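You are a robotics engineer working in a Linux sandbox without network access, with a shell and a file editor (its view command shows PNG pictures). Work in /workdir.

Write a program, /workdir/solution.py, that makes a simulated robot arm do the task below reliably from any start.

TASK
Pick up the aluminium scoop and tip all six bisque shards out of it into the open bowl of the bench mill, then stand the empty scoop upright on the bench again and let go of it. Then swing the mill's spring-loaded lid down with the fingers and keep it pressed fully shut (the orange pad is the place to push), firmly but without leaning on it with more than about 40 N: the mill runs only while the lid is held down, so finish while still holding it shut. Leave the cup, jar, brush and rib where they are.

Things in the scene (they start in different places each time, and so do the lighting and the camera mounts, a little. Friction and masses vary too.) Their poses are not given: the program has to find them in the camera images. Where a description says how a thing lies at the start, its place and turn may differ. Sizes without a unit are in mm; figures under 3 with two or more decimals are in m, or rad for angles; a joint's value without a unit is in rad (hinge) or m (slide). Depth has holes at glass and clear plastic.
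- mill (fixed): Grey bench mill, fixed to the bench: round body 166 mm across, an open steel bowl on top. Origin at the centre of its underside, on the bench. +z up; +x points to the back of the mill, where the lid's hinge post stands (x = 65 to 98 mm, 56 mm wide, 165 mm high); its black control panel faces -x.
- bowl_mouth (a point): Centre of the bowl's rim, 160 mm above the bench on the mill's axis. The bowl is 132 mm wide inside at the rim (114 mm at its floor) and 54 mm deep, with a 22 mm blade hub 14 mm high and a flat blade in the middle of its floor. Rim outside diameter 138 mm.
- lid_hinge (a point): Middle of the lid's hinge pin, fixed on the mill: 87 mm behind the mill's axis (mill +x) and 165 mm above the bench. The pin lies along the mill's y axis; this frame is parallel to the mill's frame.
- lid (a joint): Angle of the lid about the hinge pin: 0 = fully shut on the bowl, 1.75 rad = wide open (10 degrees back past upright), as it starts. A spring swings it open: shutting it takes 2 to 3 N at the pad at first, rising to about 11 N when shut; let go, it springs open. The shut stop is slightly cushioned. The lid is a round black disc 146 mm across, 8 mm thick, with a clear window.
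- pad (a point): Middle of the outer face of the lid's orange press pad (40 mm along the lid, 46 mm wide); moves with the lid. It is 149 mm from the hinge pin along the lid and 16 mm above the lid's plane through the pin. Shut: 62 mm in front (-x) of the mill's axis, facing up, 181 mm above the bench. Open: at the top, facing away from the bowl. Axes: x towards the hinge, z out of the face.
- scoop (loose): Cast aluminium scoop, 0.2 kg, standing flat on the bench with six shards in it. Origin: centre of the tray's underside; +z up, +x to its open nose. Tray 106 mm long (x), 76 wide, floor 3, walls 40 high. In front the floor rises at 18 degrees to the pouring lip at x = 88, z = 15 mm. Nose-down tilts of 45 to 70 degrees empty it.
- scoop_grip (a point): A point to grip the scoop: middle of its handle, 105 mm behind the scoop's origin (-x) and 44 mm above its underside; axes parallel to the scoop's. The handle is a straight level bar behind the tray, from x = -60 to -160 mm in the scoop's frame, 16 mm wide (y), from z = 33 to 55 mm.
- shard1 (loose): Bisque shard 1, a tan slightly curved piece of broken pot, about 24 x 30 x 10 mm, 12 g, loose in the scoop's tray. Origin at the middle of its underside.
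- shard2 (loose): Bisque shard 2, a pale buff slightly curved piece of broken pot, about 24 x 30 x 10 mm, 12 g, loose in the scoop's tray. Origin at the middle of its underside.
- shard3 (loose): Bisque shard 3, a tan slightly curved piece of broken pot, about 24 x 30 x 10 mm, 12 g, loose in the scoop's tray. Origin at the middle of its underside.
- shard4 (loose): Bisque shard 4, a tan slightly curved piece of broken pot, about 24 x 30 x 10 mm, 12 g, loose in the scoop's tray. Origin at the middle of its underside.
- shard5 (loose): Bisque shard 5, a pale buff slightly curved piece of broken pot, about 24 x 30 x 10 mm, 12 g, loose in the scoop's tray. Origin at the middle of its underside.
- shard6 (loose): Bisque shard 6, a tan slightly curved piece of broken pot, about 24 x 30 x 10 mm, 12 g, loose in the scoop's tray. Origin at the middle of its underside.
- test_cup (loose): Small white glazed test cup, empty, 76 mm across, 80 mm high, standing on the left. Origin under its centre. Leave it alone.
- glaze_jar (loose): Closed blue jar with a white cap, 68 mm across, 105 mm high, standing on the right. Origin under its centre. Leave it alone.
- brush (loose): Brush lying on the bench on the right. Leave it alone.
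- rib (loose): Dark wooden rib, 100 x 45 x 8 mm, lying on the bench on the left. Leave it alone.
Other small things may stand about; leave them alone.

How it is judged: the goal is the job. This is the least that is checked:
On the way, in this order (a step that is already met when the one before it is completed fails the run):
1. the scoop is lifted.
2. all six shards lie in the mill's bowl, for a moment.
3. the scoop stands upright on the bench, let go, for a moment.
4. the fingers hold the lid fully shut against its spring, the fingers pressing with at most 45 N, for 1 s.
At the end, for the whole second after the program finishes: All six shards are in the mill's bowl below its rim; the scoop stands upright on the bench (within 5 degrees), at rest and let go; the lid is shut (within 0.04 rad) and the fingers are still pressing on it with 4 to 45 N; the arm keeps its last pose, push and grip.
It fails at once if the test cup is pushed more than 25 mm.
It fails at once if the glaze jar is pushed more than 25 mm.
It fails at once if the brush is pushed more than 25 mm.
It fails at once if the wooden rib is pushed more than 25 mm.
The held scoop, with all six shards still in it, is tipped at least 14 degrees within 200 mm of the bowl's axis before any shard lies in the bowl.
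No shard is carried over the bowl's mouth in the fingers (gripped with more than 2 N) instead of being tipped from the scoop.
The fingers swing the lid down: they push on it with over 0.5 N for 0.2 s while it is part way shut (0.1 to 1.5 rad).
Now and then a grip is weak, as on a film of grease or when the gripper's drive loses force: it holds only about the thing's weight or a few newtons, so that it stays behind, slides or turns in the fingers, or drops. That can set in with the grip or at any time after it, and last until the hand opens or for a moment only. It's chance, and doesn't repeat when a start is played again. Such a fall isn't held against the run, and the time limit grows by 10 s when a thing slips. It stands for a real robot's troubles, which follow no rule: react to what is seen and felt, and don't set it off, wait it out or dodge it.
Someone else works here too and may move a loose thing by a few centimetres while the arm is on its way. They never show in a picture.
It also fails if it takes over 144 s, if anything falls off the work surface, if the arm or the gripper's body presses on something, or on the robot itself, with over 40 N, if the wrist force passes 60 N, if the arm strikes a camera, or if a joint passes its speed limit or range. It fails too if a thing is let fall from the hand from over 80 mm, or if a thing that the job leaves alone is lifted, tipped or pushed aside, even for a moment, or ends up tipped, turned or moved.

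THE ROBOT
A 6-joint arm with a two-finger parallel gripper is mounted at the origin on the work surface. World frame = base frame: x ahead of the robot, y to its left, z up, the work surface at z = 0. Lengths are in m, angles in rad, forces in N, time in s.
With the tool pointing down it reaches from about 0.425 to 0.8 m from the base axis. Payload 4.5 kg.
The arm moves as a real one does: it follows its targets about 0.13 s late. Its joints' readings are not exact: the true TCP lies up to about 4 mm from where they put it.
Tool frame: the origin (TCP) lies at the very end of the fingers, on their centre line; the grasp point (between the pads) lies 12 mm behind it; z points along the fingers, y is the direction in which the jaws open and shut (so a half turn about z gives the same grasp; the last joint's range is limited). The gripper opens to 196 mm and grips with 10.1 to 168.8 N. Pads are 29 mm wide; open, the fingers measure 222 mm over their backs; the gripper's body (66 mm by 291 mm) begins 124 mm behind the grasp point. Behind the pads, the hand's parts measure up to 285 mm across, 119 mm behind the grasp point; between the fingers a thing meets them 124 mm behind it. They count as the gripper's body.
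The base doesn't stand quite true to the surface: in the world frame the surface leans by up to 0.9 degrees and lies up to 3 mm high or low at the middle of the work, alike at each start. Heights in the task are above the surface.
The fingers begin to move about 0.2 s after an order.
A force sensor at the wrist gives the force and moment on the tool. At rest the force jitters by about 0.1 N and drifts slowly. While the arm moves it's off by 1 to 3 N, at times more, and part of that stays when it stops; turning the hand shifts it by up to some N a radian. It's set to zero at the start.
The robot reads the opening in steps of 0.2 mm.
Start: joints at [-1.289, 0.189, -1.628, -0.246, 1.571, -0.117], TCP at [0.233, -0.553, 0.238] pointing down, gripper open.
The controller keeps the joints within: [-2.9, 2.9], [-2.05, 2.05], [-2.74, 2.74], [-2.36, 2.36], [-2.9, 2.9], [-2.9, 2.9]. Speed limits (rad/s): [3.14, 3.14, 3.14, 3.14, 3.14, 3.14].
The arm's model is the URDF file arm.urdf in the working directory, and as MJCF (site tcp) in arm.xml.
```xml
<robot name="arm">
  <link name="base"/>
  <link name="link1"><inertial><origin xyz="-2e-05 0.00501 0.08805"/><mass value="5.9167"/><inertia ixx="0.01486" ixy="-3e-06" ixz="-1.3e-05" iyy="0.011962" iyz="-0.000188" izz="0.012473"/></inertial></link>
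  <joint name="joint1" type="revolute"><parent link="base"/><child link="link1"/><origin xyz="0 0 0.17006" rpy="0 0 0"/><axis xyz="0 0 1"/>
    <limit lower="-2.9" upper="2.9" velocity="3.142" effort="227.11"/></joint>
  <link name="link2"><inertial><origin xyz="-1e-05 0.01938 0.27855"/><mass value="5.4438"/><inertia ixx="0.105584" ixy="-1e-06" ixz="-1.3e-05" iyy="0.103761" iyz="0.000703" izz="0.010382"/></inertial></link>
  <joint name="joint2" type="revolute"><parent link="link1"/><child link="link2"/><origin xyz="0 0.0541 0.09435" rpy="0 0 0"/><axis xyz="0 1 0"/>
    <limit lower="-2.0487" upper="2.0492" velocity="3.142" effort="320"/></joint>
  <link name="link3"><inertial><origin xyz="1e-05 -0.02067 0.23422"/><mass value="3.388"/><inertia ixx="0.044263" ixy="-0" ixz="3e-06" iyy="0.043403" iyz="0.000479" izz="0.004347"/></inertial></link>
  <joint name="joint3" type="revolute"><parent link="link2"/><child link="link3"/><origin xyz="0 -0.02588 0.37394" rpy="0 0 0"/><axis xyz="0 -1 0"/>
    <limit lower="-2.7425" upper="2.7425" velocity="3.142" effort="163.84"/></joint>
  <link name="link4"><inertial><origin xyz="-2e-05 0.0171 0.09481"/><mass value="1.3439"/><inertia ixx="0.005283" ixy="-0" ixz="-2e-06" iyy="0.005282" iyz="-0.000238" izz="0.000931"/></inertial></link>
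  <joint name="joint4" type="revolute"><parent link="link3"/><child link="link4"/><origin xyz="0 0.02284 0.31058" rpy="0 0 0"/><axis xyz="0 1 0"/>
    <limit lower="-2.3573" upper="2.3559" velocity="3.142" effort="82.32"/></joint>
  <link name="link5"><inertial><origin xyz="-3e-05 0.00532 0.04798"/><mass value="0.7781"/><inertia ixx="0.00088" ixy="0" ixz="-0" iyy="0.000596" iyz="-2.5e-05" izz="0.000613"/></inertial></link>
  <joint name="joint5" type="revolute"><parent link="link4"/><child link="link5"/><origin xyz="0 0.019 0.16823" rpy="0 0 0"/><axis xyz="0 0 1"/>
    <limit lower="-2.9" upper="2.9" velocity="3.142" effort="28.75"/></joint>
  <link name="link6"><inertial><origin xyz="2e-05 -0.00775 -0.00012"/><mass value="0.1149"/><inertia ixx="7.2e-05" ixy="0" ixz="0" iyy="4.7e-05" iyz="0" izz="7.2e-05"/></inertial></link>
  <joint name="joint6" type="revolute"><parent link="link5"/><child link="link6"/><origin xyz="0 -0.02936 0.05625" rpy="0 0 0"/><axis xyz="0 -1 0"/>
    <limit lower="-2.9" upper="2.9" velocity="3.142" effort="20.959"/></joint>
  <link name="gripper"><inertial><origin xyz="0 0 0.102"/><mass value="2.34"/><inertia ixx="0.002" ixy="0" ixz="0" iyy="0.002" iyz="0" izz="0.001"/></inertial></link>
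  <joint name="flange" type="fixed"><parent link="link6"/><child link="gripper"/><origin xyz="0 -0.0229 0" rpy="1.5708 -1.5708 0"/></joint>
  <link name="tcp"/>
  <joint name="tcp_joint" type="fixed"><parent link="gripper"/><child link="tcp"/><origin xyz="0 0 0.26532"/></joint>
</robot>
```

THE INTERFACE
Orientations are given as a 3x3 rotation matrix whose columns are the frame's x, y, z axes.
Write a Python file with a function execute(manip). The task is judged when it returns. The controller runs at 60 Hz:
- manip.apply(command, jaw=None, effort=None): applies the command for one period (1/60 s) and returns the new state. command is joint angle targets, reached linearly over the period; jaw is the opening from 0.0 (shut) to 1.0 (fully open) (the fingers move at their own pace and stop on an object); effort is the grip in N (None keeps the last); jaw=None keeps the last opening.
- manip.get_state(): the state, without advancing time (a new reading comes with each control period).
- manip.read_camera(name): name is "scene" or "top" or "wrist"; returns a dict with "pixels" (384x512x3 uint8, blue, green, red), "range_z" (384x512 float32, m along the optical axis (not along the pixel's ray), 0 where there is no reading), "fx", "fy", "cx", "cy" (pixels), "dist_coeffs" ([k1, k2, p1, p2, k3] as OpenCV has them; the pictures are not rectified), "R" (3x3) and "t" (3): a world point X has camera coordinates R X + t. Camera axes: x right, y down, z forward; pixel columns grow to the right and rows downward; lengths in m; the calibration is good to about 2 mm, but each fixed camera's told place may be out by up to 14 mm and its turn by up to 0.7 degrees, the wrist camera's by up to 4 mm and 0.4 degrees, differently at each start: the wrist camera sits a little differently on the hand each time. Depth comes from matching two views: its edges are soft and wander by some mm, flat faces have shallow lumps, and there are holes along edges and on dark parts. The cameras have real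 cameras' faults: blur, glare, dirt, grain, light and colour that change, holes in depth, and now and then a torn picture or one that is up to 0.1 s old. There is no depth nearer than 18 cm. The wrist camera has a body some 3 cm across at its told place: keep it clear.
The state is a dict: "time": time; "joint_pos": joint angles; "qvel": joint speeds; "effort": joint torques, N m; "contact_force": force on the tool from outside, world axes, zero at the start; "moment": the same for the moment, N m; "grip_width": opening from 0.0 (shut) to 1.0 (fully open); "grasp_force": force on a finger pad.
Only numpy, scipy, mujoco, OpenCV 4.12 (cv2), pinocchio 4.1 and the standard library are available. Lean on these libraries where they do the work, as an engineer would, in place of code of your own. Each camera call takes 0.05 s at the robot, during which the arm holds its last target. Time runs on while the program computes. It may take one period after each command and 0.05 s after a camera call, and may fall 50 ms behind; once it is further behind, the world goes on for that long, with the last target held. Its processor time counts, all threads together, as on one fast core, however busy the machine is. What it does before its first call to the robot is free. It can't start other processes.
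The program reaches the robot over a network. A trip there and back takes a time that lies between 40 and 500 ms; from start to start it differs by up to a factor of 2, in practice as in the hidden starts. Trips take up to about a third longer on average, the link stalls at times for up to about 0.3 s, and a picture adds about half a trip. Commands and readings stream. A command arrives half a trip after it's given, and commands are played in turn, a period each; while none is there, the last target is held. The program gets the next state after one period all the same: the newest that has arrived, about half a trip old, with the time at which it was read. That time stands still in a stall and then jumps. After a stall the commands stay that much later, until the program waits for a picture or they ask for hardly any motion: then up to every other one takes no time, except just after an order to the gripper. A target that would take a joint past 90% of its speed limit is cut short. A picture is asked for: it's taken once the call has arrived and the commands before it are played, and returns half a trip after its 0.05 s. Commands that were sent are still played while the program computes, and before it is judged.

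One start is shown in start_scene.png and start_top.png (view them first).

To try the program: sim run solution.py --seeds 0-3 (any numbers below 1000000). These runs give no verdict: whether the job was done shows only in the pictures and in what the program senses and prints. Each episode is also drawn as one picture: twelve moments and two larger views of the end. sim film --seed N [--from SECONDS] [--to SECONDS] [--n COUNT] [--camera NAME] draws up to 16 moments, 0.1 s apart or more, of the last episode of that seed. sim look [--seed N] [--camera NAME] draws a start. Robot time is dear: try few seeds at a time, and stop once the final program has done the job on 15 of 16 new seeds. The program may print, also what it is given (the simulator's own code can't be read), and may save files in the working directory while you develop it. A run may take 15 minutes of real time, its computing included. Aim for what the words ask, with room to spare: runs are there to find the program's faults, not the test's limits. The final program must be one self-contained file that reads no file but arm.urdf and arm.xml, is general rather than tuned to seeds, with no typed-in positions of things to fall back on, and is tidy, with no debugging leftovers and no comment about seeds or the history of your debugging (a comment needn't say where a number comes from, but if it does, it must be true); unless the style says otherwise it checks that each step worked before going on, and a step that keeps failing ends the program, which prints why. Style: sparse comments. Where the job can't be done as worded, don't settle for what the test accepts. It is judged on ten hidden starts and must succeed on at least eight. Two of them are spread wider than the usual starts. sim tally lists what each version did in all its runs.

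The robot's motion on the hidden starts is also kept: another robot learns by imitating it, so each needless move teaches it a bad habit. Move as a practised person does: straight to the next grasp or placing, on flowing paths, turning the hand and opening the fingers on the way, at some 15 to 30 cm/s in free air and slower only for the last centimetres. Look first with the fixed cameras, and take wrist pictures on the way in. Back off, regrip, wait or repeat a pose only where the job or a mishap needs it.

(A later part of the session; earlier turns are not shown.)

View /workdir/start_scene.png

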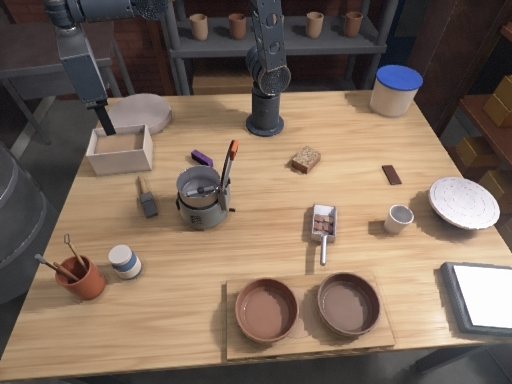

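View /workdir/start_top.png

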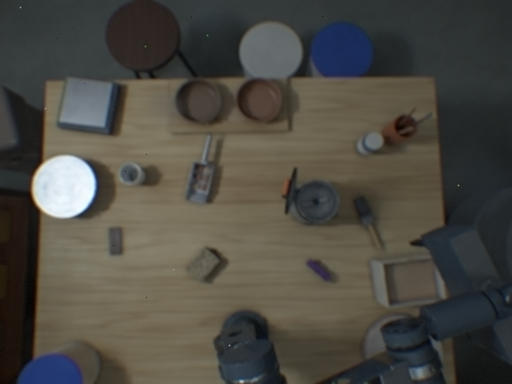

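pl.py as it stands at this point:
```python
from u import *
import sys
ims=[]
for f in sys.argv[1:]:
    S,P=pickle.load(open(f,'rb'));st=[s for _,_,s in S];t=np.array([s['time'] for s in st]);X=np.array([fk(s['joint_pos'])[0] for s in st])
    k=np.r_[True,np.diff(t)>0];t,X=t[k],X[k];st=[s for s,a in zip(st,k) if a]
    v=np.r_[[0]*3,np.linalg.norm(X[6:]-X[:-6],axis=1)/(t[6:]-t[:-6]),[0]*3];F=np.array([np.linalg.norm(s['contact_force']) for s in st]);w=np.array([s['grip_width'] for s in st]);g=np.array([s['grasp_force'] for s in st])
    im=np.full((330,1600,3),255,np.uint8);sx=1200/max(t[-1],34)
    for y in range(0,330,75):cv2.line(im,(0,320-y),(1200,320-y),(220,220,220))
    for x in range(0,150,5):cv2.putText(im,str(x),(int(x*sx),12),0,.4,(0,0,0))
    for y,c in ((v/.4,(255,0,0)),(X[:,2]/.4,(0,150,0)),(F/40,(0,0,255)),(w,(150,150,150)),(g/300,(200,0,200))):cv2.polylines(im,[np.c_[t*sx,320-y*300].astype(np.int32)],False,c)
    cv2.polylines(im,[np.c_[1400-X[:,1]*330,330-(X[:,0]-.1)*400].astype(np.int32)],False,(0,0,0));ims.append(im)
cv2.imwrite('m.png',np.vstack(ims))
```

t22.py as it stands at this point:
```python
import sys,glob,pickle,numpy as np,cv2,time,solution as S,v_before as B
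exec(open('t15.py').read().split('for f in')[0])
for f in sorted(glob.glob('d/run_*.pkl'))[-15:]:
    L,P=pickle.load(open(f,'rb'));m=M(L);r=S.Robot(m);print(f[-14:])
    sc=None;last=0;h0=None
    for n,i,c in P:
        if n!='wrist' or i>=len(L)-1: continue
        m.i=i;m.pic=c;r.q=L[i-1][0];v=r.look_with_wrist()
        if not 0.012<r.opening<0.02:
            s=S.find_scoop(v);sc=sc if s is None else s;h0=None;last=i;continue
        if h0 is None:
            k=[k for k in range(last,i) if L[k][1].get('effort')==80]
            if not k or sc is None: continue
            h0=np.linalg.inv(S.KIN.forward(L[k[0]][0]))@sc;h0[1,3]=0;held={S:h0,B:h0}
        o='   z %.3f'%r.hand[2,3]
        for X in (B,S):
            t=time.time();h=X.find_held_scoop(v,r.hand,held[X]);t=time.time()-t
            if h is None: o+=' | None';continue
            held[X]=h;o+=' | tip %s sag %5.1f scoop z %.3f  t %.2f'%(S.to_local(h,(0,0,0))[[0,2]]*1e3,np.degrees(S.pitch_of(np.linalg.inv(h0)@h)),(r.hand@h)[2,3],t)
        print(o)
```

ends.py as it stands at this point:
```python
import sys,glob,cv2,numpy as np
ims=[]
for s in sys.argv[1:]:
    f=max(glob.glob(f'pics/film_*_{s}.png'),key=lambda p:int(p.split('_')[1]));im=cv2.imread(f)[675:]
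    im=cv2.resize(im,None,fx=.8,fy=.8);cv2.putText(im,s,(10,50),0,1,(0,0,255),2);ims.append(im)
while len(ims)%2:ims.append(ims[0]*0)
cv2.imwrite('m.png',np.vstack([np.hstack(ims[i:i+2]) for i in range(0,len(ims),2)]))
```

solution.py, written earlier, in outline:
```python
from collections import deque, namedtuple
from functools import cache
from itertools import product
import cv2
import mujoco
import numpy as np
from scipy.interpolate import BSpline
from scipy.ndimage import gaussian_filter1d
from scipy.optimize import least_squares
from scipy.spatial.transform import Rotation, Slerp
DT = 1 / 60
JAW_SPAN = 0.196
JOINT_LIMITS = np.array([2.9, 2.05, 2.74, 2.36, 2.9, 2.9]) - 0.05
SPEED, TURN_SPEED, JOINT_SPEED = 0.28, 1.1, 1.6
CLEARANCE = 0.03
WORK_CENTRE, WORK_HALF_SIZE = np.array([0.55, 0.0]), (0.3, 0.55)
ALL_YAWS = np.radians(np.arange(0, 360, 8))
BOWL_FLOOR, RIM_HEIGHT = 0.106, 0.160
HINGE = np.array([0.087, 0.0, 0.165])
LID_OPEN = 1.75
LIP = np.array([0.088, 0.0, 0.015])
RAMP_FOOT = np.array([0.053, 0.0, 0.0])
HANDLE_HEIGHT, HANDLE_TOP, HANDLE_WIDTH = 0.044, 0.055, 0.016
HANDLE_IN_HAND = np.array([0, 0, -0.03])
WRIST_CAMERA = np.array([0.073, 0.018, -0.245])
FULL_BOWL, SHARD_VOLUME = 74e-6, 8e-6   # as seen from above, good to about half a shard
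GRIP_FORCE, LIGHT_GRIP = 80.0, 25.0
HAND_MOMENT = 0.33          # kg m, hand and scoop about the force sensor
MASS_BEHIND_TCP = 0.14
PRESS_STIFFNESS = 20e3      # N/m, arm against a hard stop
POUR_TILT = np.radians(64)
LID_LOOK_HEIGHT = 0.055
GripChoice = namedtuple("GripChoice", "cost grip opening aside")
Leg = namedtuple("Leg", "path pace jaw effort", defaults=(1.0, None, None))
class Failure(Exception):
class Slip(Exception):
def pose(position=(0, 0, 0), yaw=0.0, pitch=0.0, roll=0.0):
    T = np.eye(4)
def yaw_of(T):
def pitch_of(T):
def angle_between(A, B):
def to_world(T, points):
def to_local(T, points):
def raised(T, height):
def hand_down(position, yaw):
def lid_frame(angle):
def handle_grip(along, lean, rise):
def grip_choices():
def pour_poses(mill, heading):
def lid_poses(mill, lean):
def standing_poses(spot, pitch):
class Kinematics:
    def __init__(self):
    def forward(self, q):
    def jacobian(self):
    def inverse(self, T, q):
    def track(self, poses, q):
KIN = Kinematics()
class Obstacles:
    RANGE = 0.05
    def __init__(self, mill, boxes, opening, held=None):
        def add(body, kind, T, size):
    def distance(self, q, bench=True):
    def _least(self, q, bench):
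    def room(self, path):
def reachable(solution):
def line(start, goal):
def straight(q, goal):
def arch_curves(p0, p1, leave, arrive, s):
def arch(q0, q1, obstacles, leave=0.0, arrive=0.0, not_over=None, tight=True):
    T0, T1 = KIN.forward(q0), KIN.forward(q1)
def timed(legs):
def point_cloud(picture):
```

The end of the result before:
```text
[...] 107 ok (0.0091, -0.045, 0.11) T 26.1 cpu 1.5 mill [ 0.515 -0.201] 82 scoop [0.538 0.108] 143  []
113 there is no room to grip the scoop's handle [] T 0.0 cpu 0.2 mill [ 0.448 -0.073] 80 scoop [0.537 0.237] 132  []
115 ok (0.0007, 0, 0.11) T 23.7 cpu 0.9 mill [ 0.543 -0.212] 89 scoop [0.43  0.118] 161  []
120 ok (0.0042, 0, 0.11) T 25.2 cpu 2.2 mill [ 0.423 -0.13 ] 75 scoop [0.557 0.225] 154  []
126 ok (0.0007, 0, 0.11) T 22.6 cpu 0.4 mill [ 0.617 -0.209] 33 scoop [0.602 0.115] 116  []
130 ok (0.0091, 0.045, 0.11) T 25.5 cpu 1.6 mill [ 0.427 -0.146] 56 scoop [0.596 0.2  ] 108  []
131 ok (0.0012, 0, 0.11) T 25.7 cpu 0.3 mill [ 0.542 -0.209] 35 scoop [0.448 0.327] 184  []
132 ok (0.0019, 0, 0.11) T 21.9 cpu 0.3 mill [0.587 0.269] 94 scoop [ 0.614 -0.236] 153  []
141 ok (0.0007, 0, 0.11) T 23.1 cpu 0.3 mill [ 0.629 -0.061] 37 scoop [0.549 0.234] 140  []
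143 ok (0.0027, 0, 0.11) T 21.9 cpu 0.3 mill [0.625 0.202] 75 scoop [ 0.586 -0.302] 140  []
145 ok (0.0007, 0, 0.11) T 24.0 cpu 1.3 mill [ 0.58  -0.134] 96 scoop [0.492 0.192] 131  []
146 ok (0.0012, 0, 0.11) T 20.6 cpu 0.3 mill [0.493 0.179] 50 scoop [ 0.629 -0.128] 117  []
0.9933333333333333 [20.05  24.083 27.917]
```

```bash
cd /workdir && cat > t24.py <<'E'
from solution import *
np.set_printoptions(precision=0,suppress=True,linewidth=170)
mill=pose((.448,-.073,0),np.radians(80));sc=pose((.537,.237,0),np.radians(132));q0=np.array([-1.289,.189,-1.628,-.246,1.571,-.117])
o=Obstacles(mill,[],.11)
for al,le in ((-.085,-.15),(-.084,0),(-.09,-.3),(-.118,-.3),(-.1,.12),(-.105,.25)):
  for sh in (0,-.025,-.045):
    path=KIN.track(line(sc@pose((0,sh,.2))@handle_grip(al,le,0),sc@pose((0,sh,0))@handle_grip(al,le,0)),q0)
    d=np.array([o.distance(q,False) for q in path]);o.distance(path[d.argmin()])
    w=min((mujoco.mj_geomDistance(o.model,o.data,a,b,.05,None),a,b) for a,b in o.pairs[~o.with_bench].tolist())
    print(al,le,sh,d*1e3,o.model.body(o.model.geom_bodyid[w[1]]).name,w[1:],o.model.geom_size[w[1]]*1e3)
E
python3 t24.py
```

```text
-0.085 -0.15 0 [16.  6.  2.  1. -1. -3. -4. -9.] link4 (9, 6) [50. 80.  0.]
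-0.085 -0.15 -0.025 [ 36.  29.  25.  24.  23.  21.  -3. -28.] link4 (9, 6) [50. 80.  0.]
-0.085 -0.15 -0.045 [ 50.  48.  44.  43.  42.  23.  -6. -34.] link4 (9, 6) [50. 80.  0.]
-0.084 0 0 [ 18.   9.   9.   9.   9.   9.  11. -10.] link4 (9, 5) [50. 80.  0.]
-0.084 0 -0.025 [ 37.  34.  33.  33.  33.  17.  -6. -25.] link4 (9, 5) [50. 80.  0.]
-0.084 0 -0.045 [ 50.  50.  50.  50.  37.   9. -18. -35.] link4 (9, 6) [50. 80.  0.]
-0.09 -0.3 0 [ 17.   4.  -5.  -6.  -6.  -6.  -6. -19.] link4 (9, 6) [50. 80.  0.]
-0.09 -0.3 -0.025 [ 37.  26.  20.  19.  19.  19.   8. -21.] link4 (9, 6) [50. 80.  0.]
-0.09 -0.3 -0.045 [ 50.  44.  40.  39.  39.  35.   7. -22.] link4 (9, 6) [50. 80.  0.]
-0.118 -0.3 0 [ 24.  10.  -4.  -6.  -6.  -6.  -6. -18.] link4 (9, 6) [50. 80.  0.]
-0.118 -0.3 -0.025 [ 41.  30.  20.  19.  19.  19.   9. -19.] link4 (9, 6) [50. 80.  0.]
-0.118 -0.3 -0.045 [ 50.  47.  40.  39.  39.  37.   8. -20.] link4 (9, 6) [50. 80.  0.]
-0.1 0.12 0 [ 19.   9.   9.   9.   9.   9.   4. -16.] link4 (9, 5) [50. 80.  0.]
-0.1 0.12 -0.025 [ 38.  34.  32.  34.  31.   8. -11. -33.] link4 (9, 5) [50. 80.  0.]
-0.1 0.12 -0.045 [ 50.  50.  49.  50.  24.  -3. -26. -29.] link4 (9, 5) [50. 80.  0.]
-0.105 0.25 0 [ 21.   9.  10.  14.  18.  16.  -3. -19.] link4 (9, 5) [50. 80.  0.]
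-0.105 0.25 -0.025 [ 39.  34.  34.  36.  20.   1. -17. -17.] link4 (9, 5) [50. 80.  0.]
-0.105 0.25 -0.045 [ 50.  50.  50.  36.  11.  -7. -11. -11.] link4 (9, 5) [50. 80.  0.]
```

```bash
cd /workdir && cat solution.py wrap.py > dev.py; sim run dev.py --seeds 124; python3 pl.py $(ls d/run_*.pkl | tail -1); python3 t22.py | tail -3; sim film --seed 124 --from 5 --to 11 --n 16 --camera wrist; ls -t pics | head -2
```

```text
seed 124: ran (33.93 s, 1.41 s of it while the program computed)
  peaks (forces smoothed over 0.04 s; joint_speed as a share of its limit): {'wrist_N': 30.04, 'joint_speed': 0.37}
  printed:
    d/run_1799227541763981308.pkl
    Done: the lid is held shut with 28 N.
seed 124 drawn, picture: /workdir/pics/film_75_124.png
1 run
1763981308.pkl
   z 0.044 | tip [-88.793  14.902] sag  -0.3 scoop z 0.030  t 0.05 | tip [-88.793  14.902] sag  -0.3 scoop z 0.030  t 0.05
   z 0.262 | tip [-89.014  12.79 ] sag  -0.1 scoop z 0.236  t 0.05 | tip [-89.014  12.79 ] sag  -0.1 scoop z 0.236  t 0.05
picture: /workdir/pics/part_8_124.png
part_8_124.png
film_75_124.png
```

View /workdir/pics/part_8_124.png

View /workdir/pics/film_75_124.png

View /workdir/m.png

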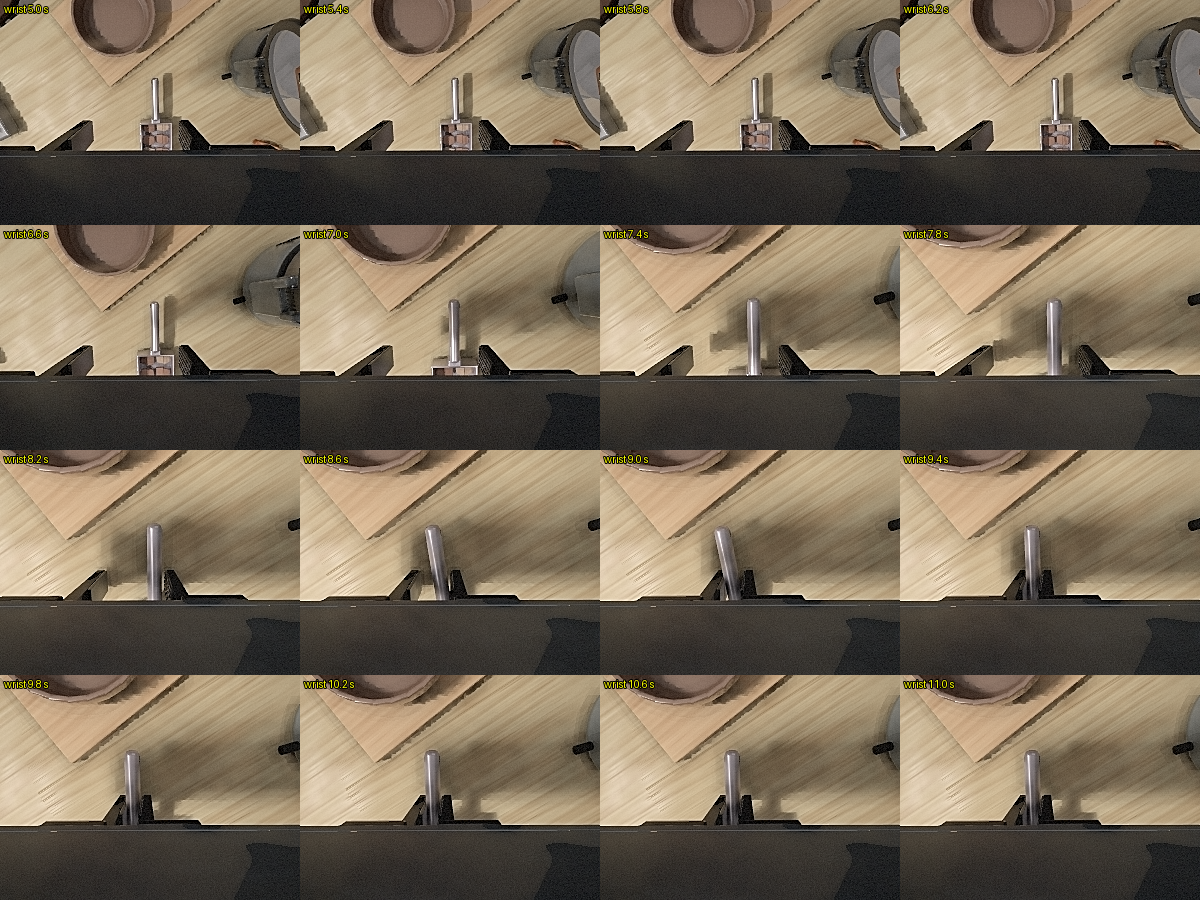

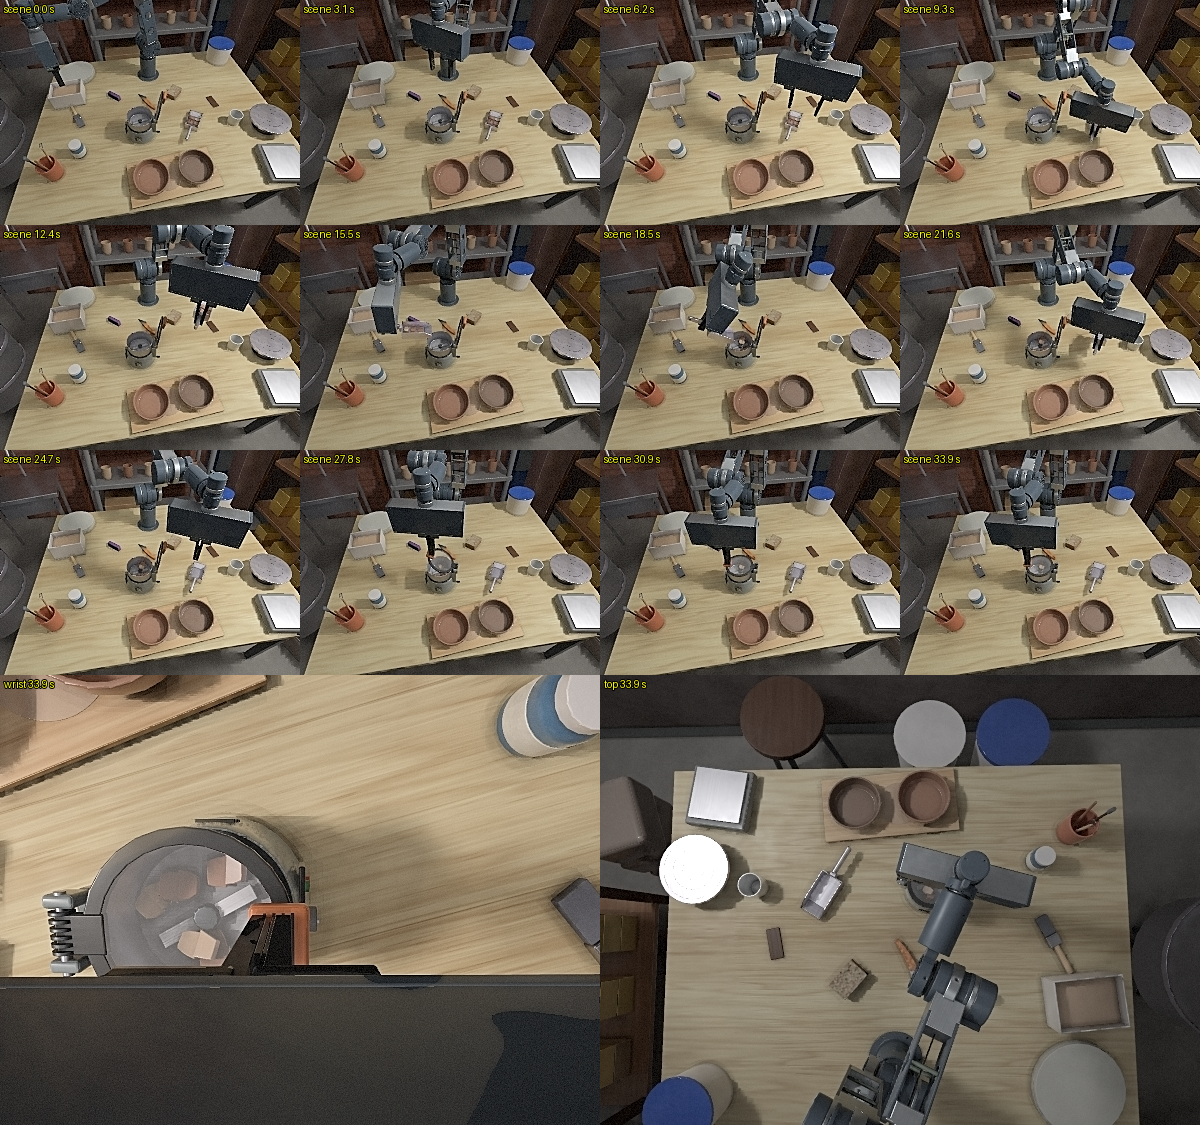

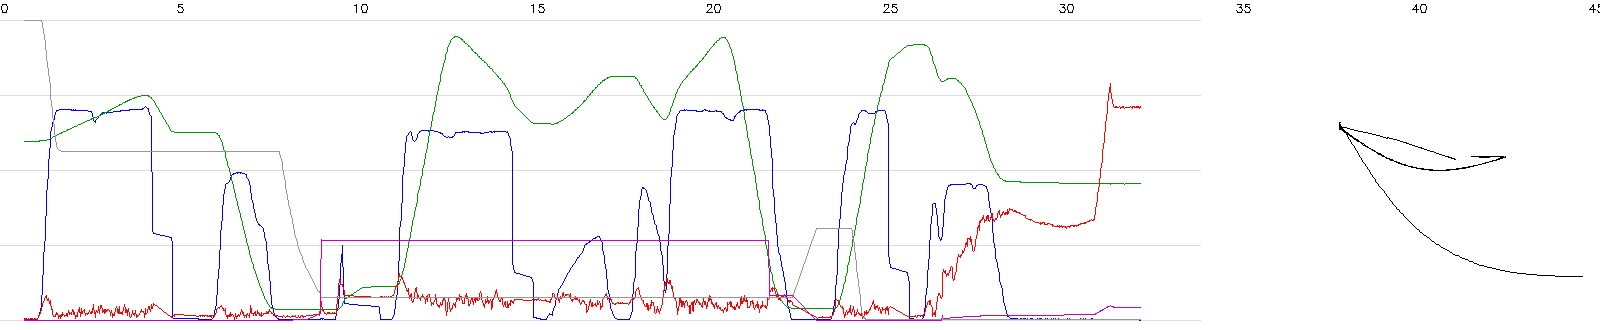

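```bash
cd /workdir && md5sum solution.py; sim run solution.py --seeds 128-131; python3 ends.py 128 129 130 131
```

View /workdir/m.png

```text
a81437d92d4fadfd248d746c0b92178a  solution.py
seed 128: ran (34.68 s, 1.02 s of it while the program computed)
  peaks (forces smoothed over 0.04 s; joint_speed as a share of its limit): {'wrist_N': 28.91, 'joint_speed': 0.35}
  printed:
    Done: the lid is held shut with 29 N.
seed 129: ran (33.19 s, 0.62 s of it while the program computed)
  peaks (forces smoothed over 0.04 s; joint_speed as a share of its limit): {'wrist_N': 28.26, 'joint_speed': 0.37}
  printed:
    Done: the lid is held shut with 29 N.
seed 130: ran (32.62 s, 0.84 s of it while the program computed)
  peaks (forces smoothed over 0.04 s; joint_speed as a share of its limit): {'wrist_N': 29.43, 'joint_speed': 0.37}
  printed:
    Done: the lid is held shut with 27 N.
seed 131: ran (30.43 s, 0.32 s of it while the program computed)
  peaks (forces smoothed over 0.04 s; joint_speed as a share of its limit): {'wrist_N': 24.28, 'joint_speed': 0.36}
  printed:
    Done: the lid is held shut with 22 N.
seed 128 drawn, picture: /workdir/pics/film_79_128.png
seed 129 drawn, picture: /workdir/pics/film_79_129.png
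seed 130 drawn, picture: /workdir/pics/film_79_130.png
seed 131 drawn, picture: /workdir/pics/film_79_131.png
4 run
```

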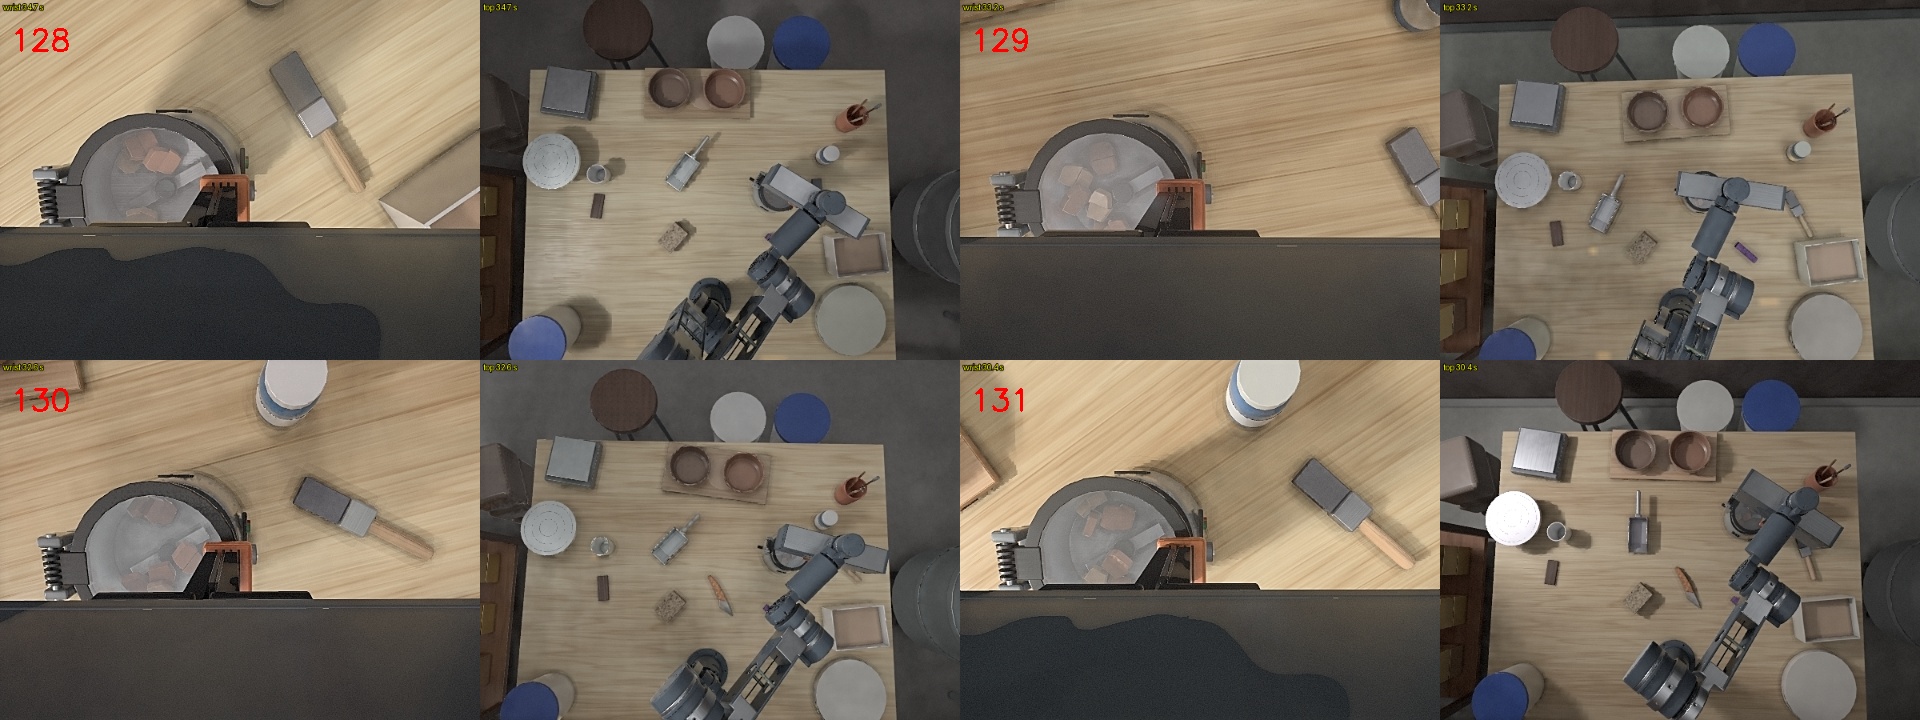

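```bash
cd /workdir && sim run solution.py --seeds 132-135; python3 ends.py 132 133 134 135
```

View /workdir/m.png

```text
seed 132: ran (37.1 s, 0.48 s of it while the program computed)
  peaks (forces smoothed over 0.04 s; joint_speed as a share of its limit): {'wrist_N': 26.31, 'joint_speed': 0.51}
  printed:
    Done: the lid is held shut with 25 N.
seed 133: ran (33.62 s, 0.29 s of it while the program computed)
  peaks (forces smoothed over 0.04 s; joint_speed as a share of its limit): {'wrist_N': 24.6, 'joint_speed': 0.41}
  printed:
    Done: the lid is held shut with 22 N.
seed 134: ran (32.94 s, 0.73 s of it while the program computed)
  peaks (forces smoothed over 0.04 s; joint_speed as a share of its limit): {'wrist_N': 29.46, 'joint_speed': 0.51}
  printed:
    Done: the lid is held shut with 30 N.
seed 135: ran (29.77 s, 0.36 s of it while the program computed)
  peaks (forces smoothed over 0.04 s; joint_speed as a share of its limit): {'wrist_N': 39.69, 'joint_speed': 0.4}
  printed:
    Done: the lid is held shut with 32 N.
seed 132 drawn, picture: /workdir/pics/film_83_132.png
seed 133 drawn, picture: /workdir/pics/film_83_133.png
seed 134 drawn, picture: /workdir/pics/film_83_134.png
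seed 135 drawn, picture: /workdir/pics/film_83_135.png
4 run
```

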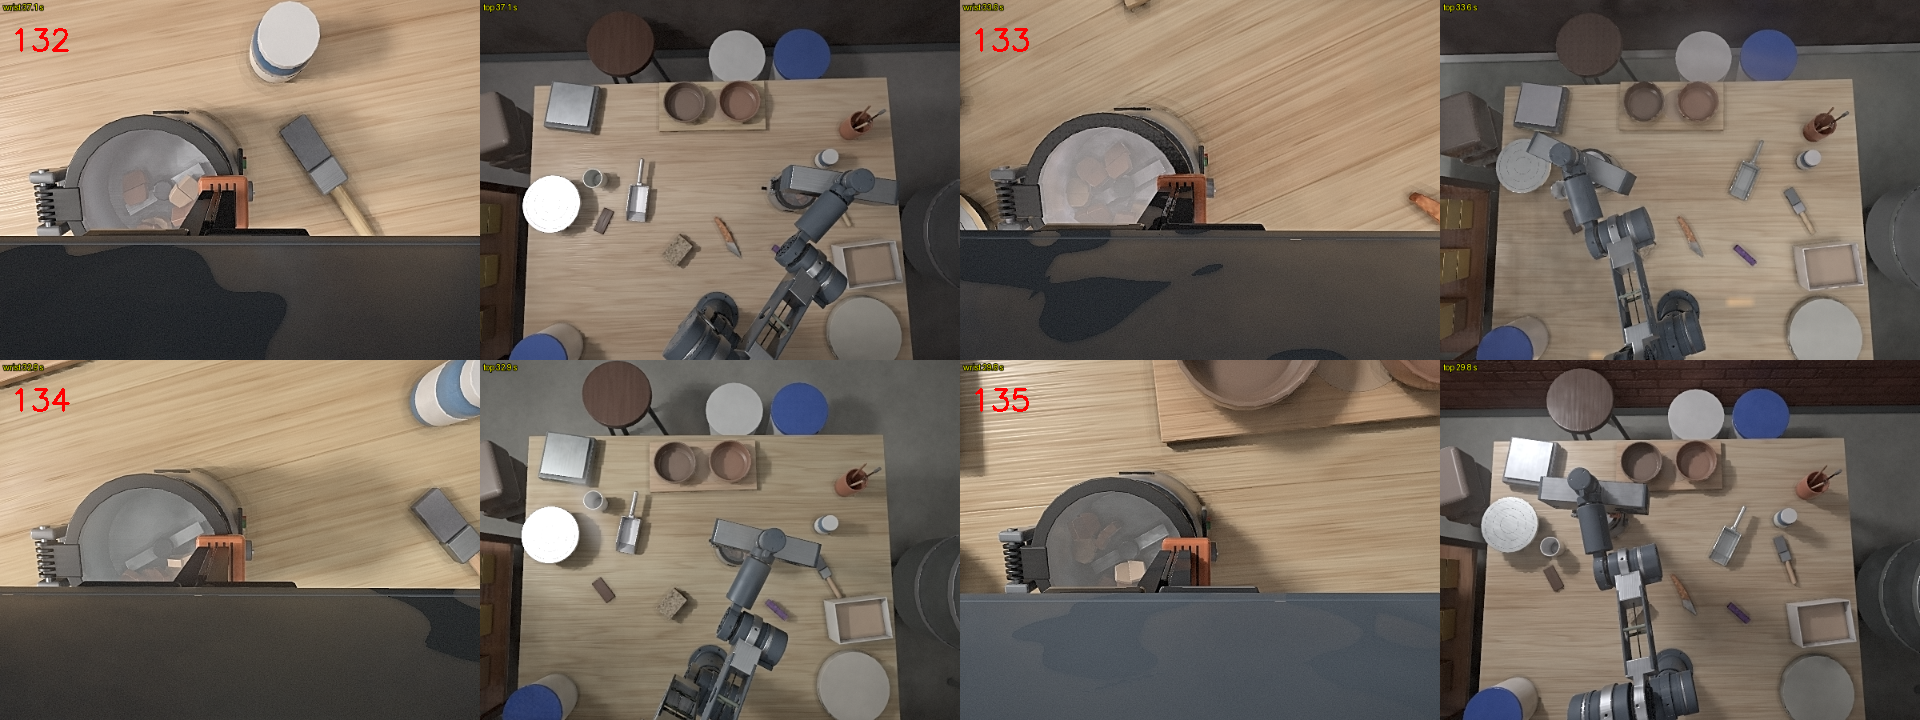

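```bash
cd /workdir && sim film --seed 134 --from 23 --to 27 --n 8 --camera wrist; cp $(ls -t pics/part_*_134.png | head -1) p134.png; sim run solution.py --seeds 136-139; python3 ends.py 136 137 138 139
```

View /workdir/p134.png

View /workdir/m.png

```text
picture: /workdir/pics/part_9_134.png
seed 136: ran (25.2 s, 0.39 s of it while the program computed)
  peaks (forces smoothed over 0.04 s; joint_speed as a share of its limit): {'wrist_N': 36.09, 'joint_speed': 0.36}
  printed:
    Done: the lid is held shut with 33 N.
seed 137: ran (38.52 s, 0.31 s of it while the program computed)
  peaks (forces smoothed over 0.04 s; joint_speed as a share of its limit): {'wrist_N': 25.15, 'joint_speed': 0.38}
  printed:
    Recovering: the scoop has shifted in the fingers
    Done: the lid is held shut with 22 N.
seed 138: ran (29.66 s, 0.42 s of it while the program computed)
  peaks (forces smoothed over 0.04 s; joint_speed as a share of its limit): {'wrist_N': 26.81, 'joint_speed': 0.44}
  printed:
    Done: the lid is held shut with 25 N.
seed 139: ran (31.05 s, 0.33 s of it while the program computed)
  peaks (forces smoothed over 0.04 s; joint_speed as a share of its limit): {'wrist_N': 30.6, 'joint_speed': 0.36}
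  printed:
    Done: the lid is held shut with 28 N.
seed 136 drawn, picture: /workdir/pics/film_87_136.png
seed 137 drawn, picture: /workdir/pics/film_87_137.png
seed 138 drawn, picture: /workdir/pics/film_87_138.png
seed 139 drawn, picture: /workdir/pics/film_87_139.png
4 run
```

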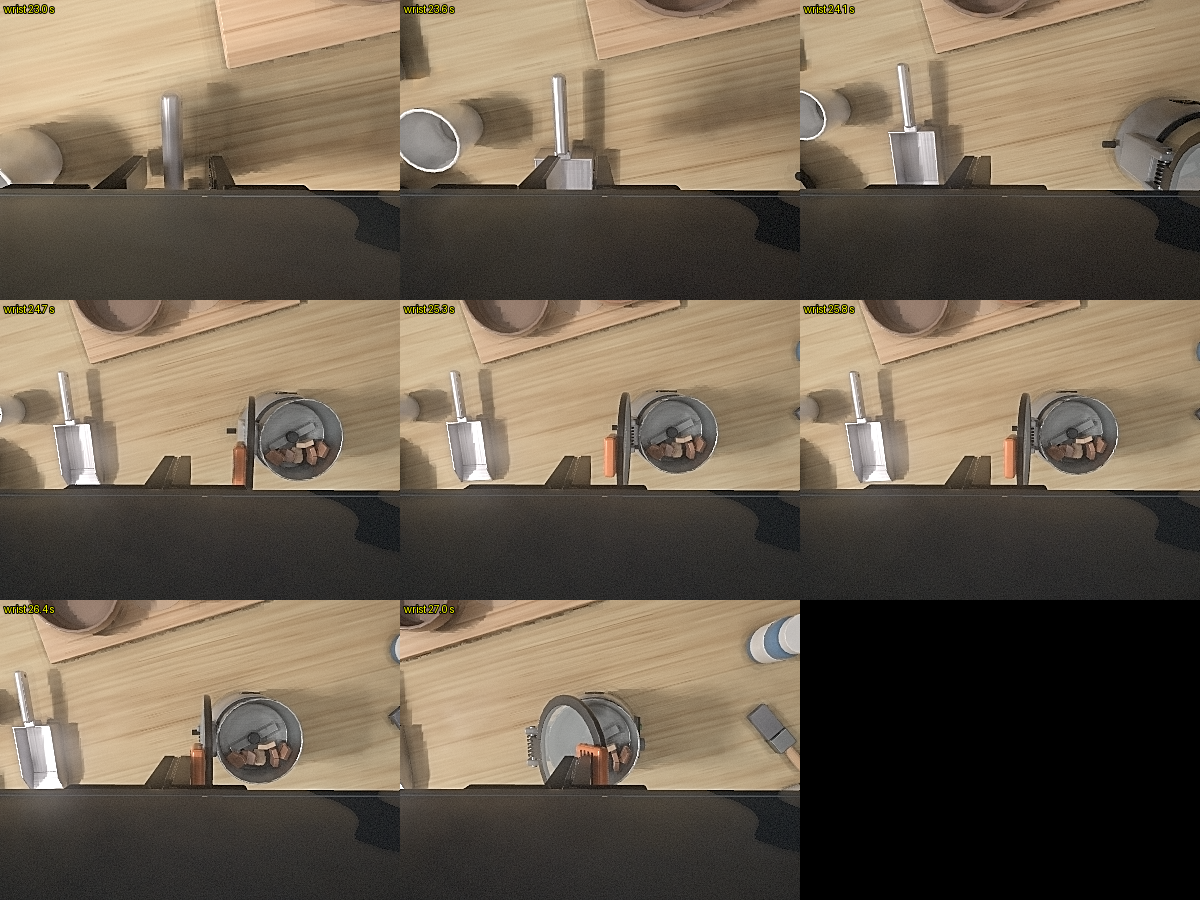

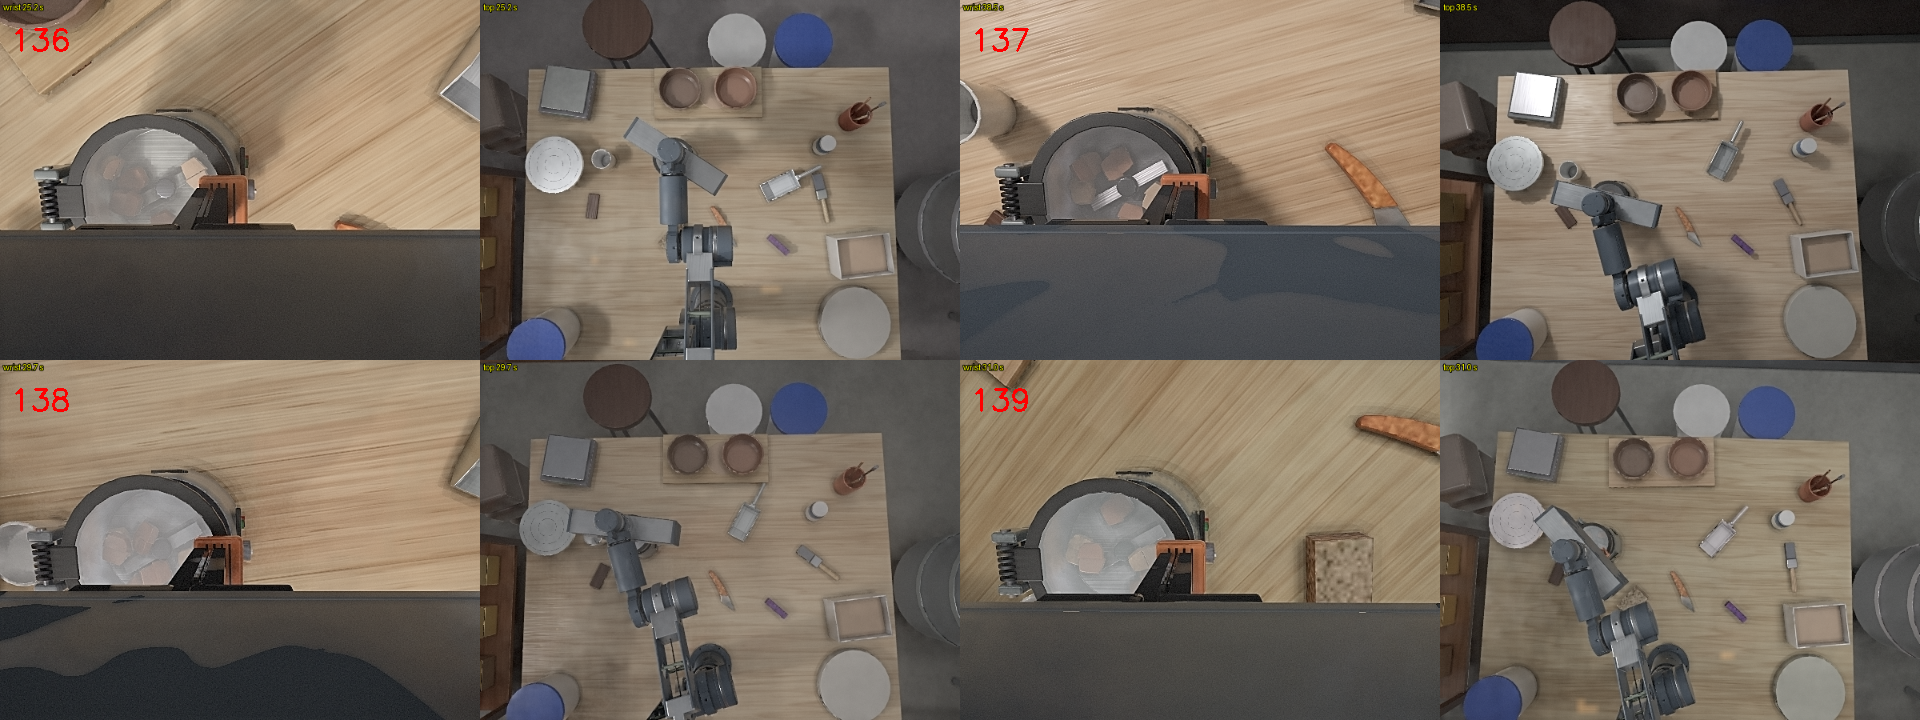

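```bash
cd /workdir && sim run solution.py --seeds 140-143; python3 ends.py 140 141 142 143; sim tally | tail -12; md5sum solution.py
```

View /workdir/m.png

```text
seed 140: ran (31.86 s, 0.33 s of it while the program computed)
  peaks (forces smoothed over 0.04 s; joint_speed as a share of its limit): {'wrist_N': 25.77, 'joint_speed': 0.37}
  printed:
    Done: the lid is held shut with 22 N.
seed 141: ran (30.9 s, 0.32 s of it while the program computed)
  peaks (forces smoothed over 0.04 s; joint_speed as a share of its limit): {'wrist_N': 26.54, 'joint_speed': 0.44}
  printed:
    Done: the lid is held shut with 27 N.
seed 142: ran (41.88 s, 1.29 s of it while the program computed)
  peaks (forces smoothed over 0.04 s; joint_speed as a share of its limit): {'wrist_N': 28.36, 'joint_speed': 0.37}
  printed:
    Recovering: the scoop has shifted in the fingers
    Done: the lid is held shut with 28 N.
seed 143: ran (27.49 s, 0.31 s of it while the program computed)
  peaks (forces smoothed over 0.04 s; joint_speed as a share of its limit): {'wrist_N': 29.62, 'joint_speed': 0.36}
  printed:
    Done: the lid is held shut with 30 N.
seed 140 drawn, picture: /workdir/pics/film_91_140.png
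seed 141 drawn, picture: /workdir/pics/film_91_141.png
seed 142 drawn, picture: /workdir/pics/film_91_142.png
seed 143 drawn, picture: /workdir/pics/film_91_143.png
4 run
version 18, solution.py: 4 runs, on seeds 100-103; peak wrist force 32 N, highest fall 52 mm, largest shift of a thing to be left alone 0 mm
version 19, dev.py: 1 runs, on seeds 101; peak wrist force 21 N, highest fall 44 mm, largest shift of a thing to be left alone 0 mm
version 20, solution.py: 4 runs, on seeds 104-107; peak wrist force 27 N, highest fall 35 mm, largest shift of a thing to be left alone 0 mm
version 21, dev.py: 2 runs, on seeds 104-105; peak wrist force 22 N, highest fall 31 mm, largest shift of a thing to be left alone 0 mm
version 22, dev.py: 1 runs, on seeds 104; peak wrist force 29 N, highest fall 36 mm, largest shift of a thing to be left alone 0 mm
version 23, solution.py: 12 runs, on seeds 108-119; peak wrist force 36 N, highest fall 44 mm, largest shift of a thing to be left alone 0 mm
version 24, dev_a.py: 1 runs, on seeds 119; peak wrist force 25 N, highest fall 34 mm, largest shift of a thing to be left alone 0 mm
version 25, dev.py: 1 runs, on seeds 104; peak wrist force 29 N, highest fall 31 mm, largest shift of a thing to be left alone 0 mm
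version 26, solution.py: 8 runs, on seeds 120-127; peak wrist force 40 N, highest fall 45 mm, largest shift of a thing to be left alone 0 mm
version 27, dev.py: 1 runs, on seeds 124; peak wrist force 0 N, highest fall 0 mm, largest shift of a thing to be left alone 0 mm
version 28, dev.py: 1 runs, on seeds 124; peak wrist force 30 N, highest fall 33 mm, largest shift of a thing to be left alone 0 mm
version 29, solution.py as it stands: 16 runs, on seeds 128-143; peak wrist force 40 N, highest fall 46 mm, largest shift of a thing to be left alone 0 mm
a81437d92d4fadfd248d746c0b92178a  solution.py
```

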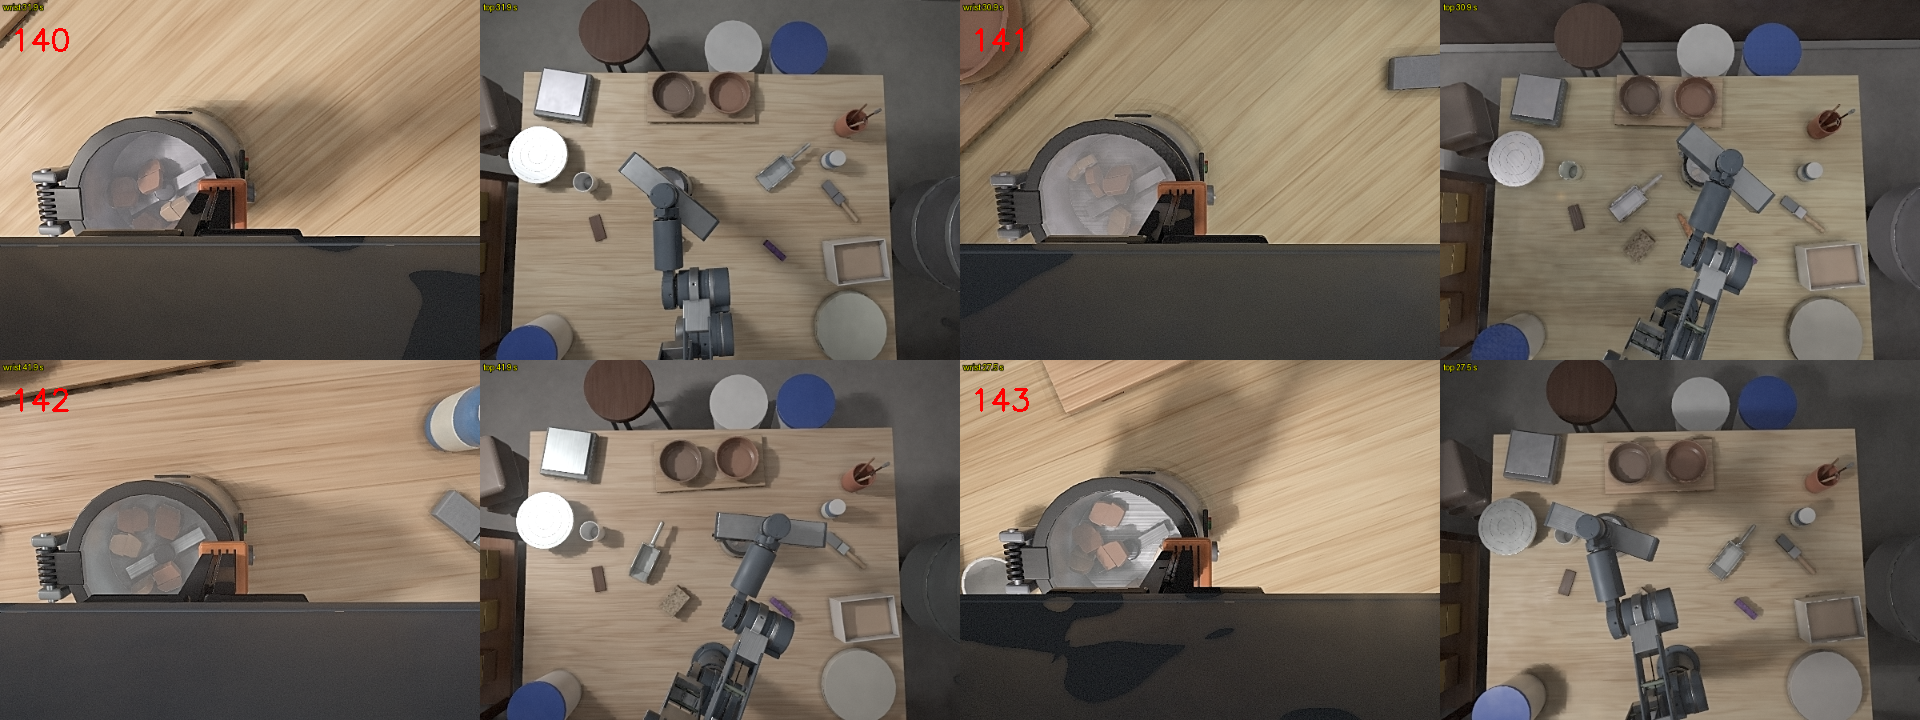

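```bash
cd /workdir && grep -n -i "DEV\b\|seed\|open(\|pickle\|from_xml_path\|from_file" solution.py; grep -n "^import\|^from\|print(" solution.py; wc -l solution.py; md5sum solution.py
```

```text
141:        self.model = mujoco.MjModel.from_xml_path("arm.xml")
193:        spec = mujoco.MjSpec.from_file("arm.xml")
2:from collections import deque, namedtuple
3:from functools import cache
4:from itertools import product
6:import cv2
7:import mujoco
8:import numpy as np
9:from scipy.interpolate import BSpline
10:from scipy.ndimage import gaussian_filter1d
11:from scipy.optimize import least_squares
12:from scipy.spatial.transform import Rotation, Slerp
759:                    print(f"Recovering: {slip}")
766:                print("Recovering: shards seem to be missing from the bowl")
964:            print("Recovering: the scoop did not ride steadily")
1026:                    print(f"Recovering: {slip}")
1140:            print("Recovering: the lid did not come to its stop")
1167:        print(f"Done: the lid is held shut with {np.linalg.norm(job.robot.force):.0f} N.")
1169:        print(f"Stopped: {failure}")
1169 solution.py
a81437d92d4fadfd248d746c0b92178a  solution.py
```

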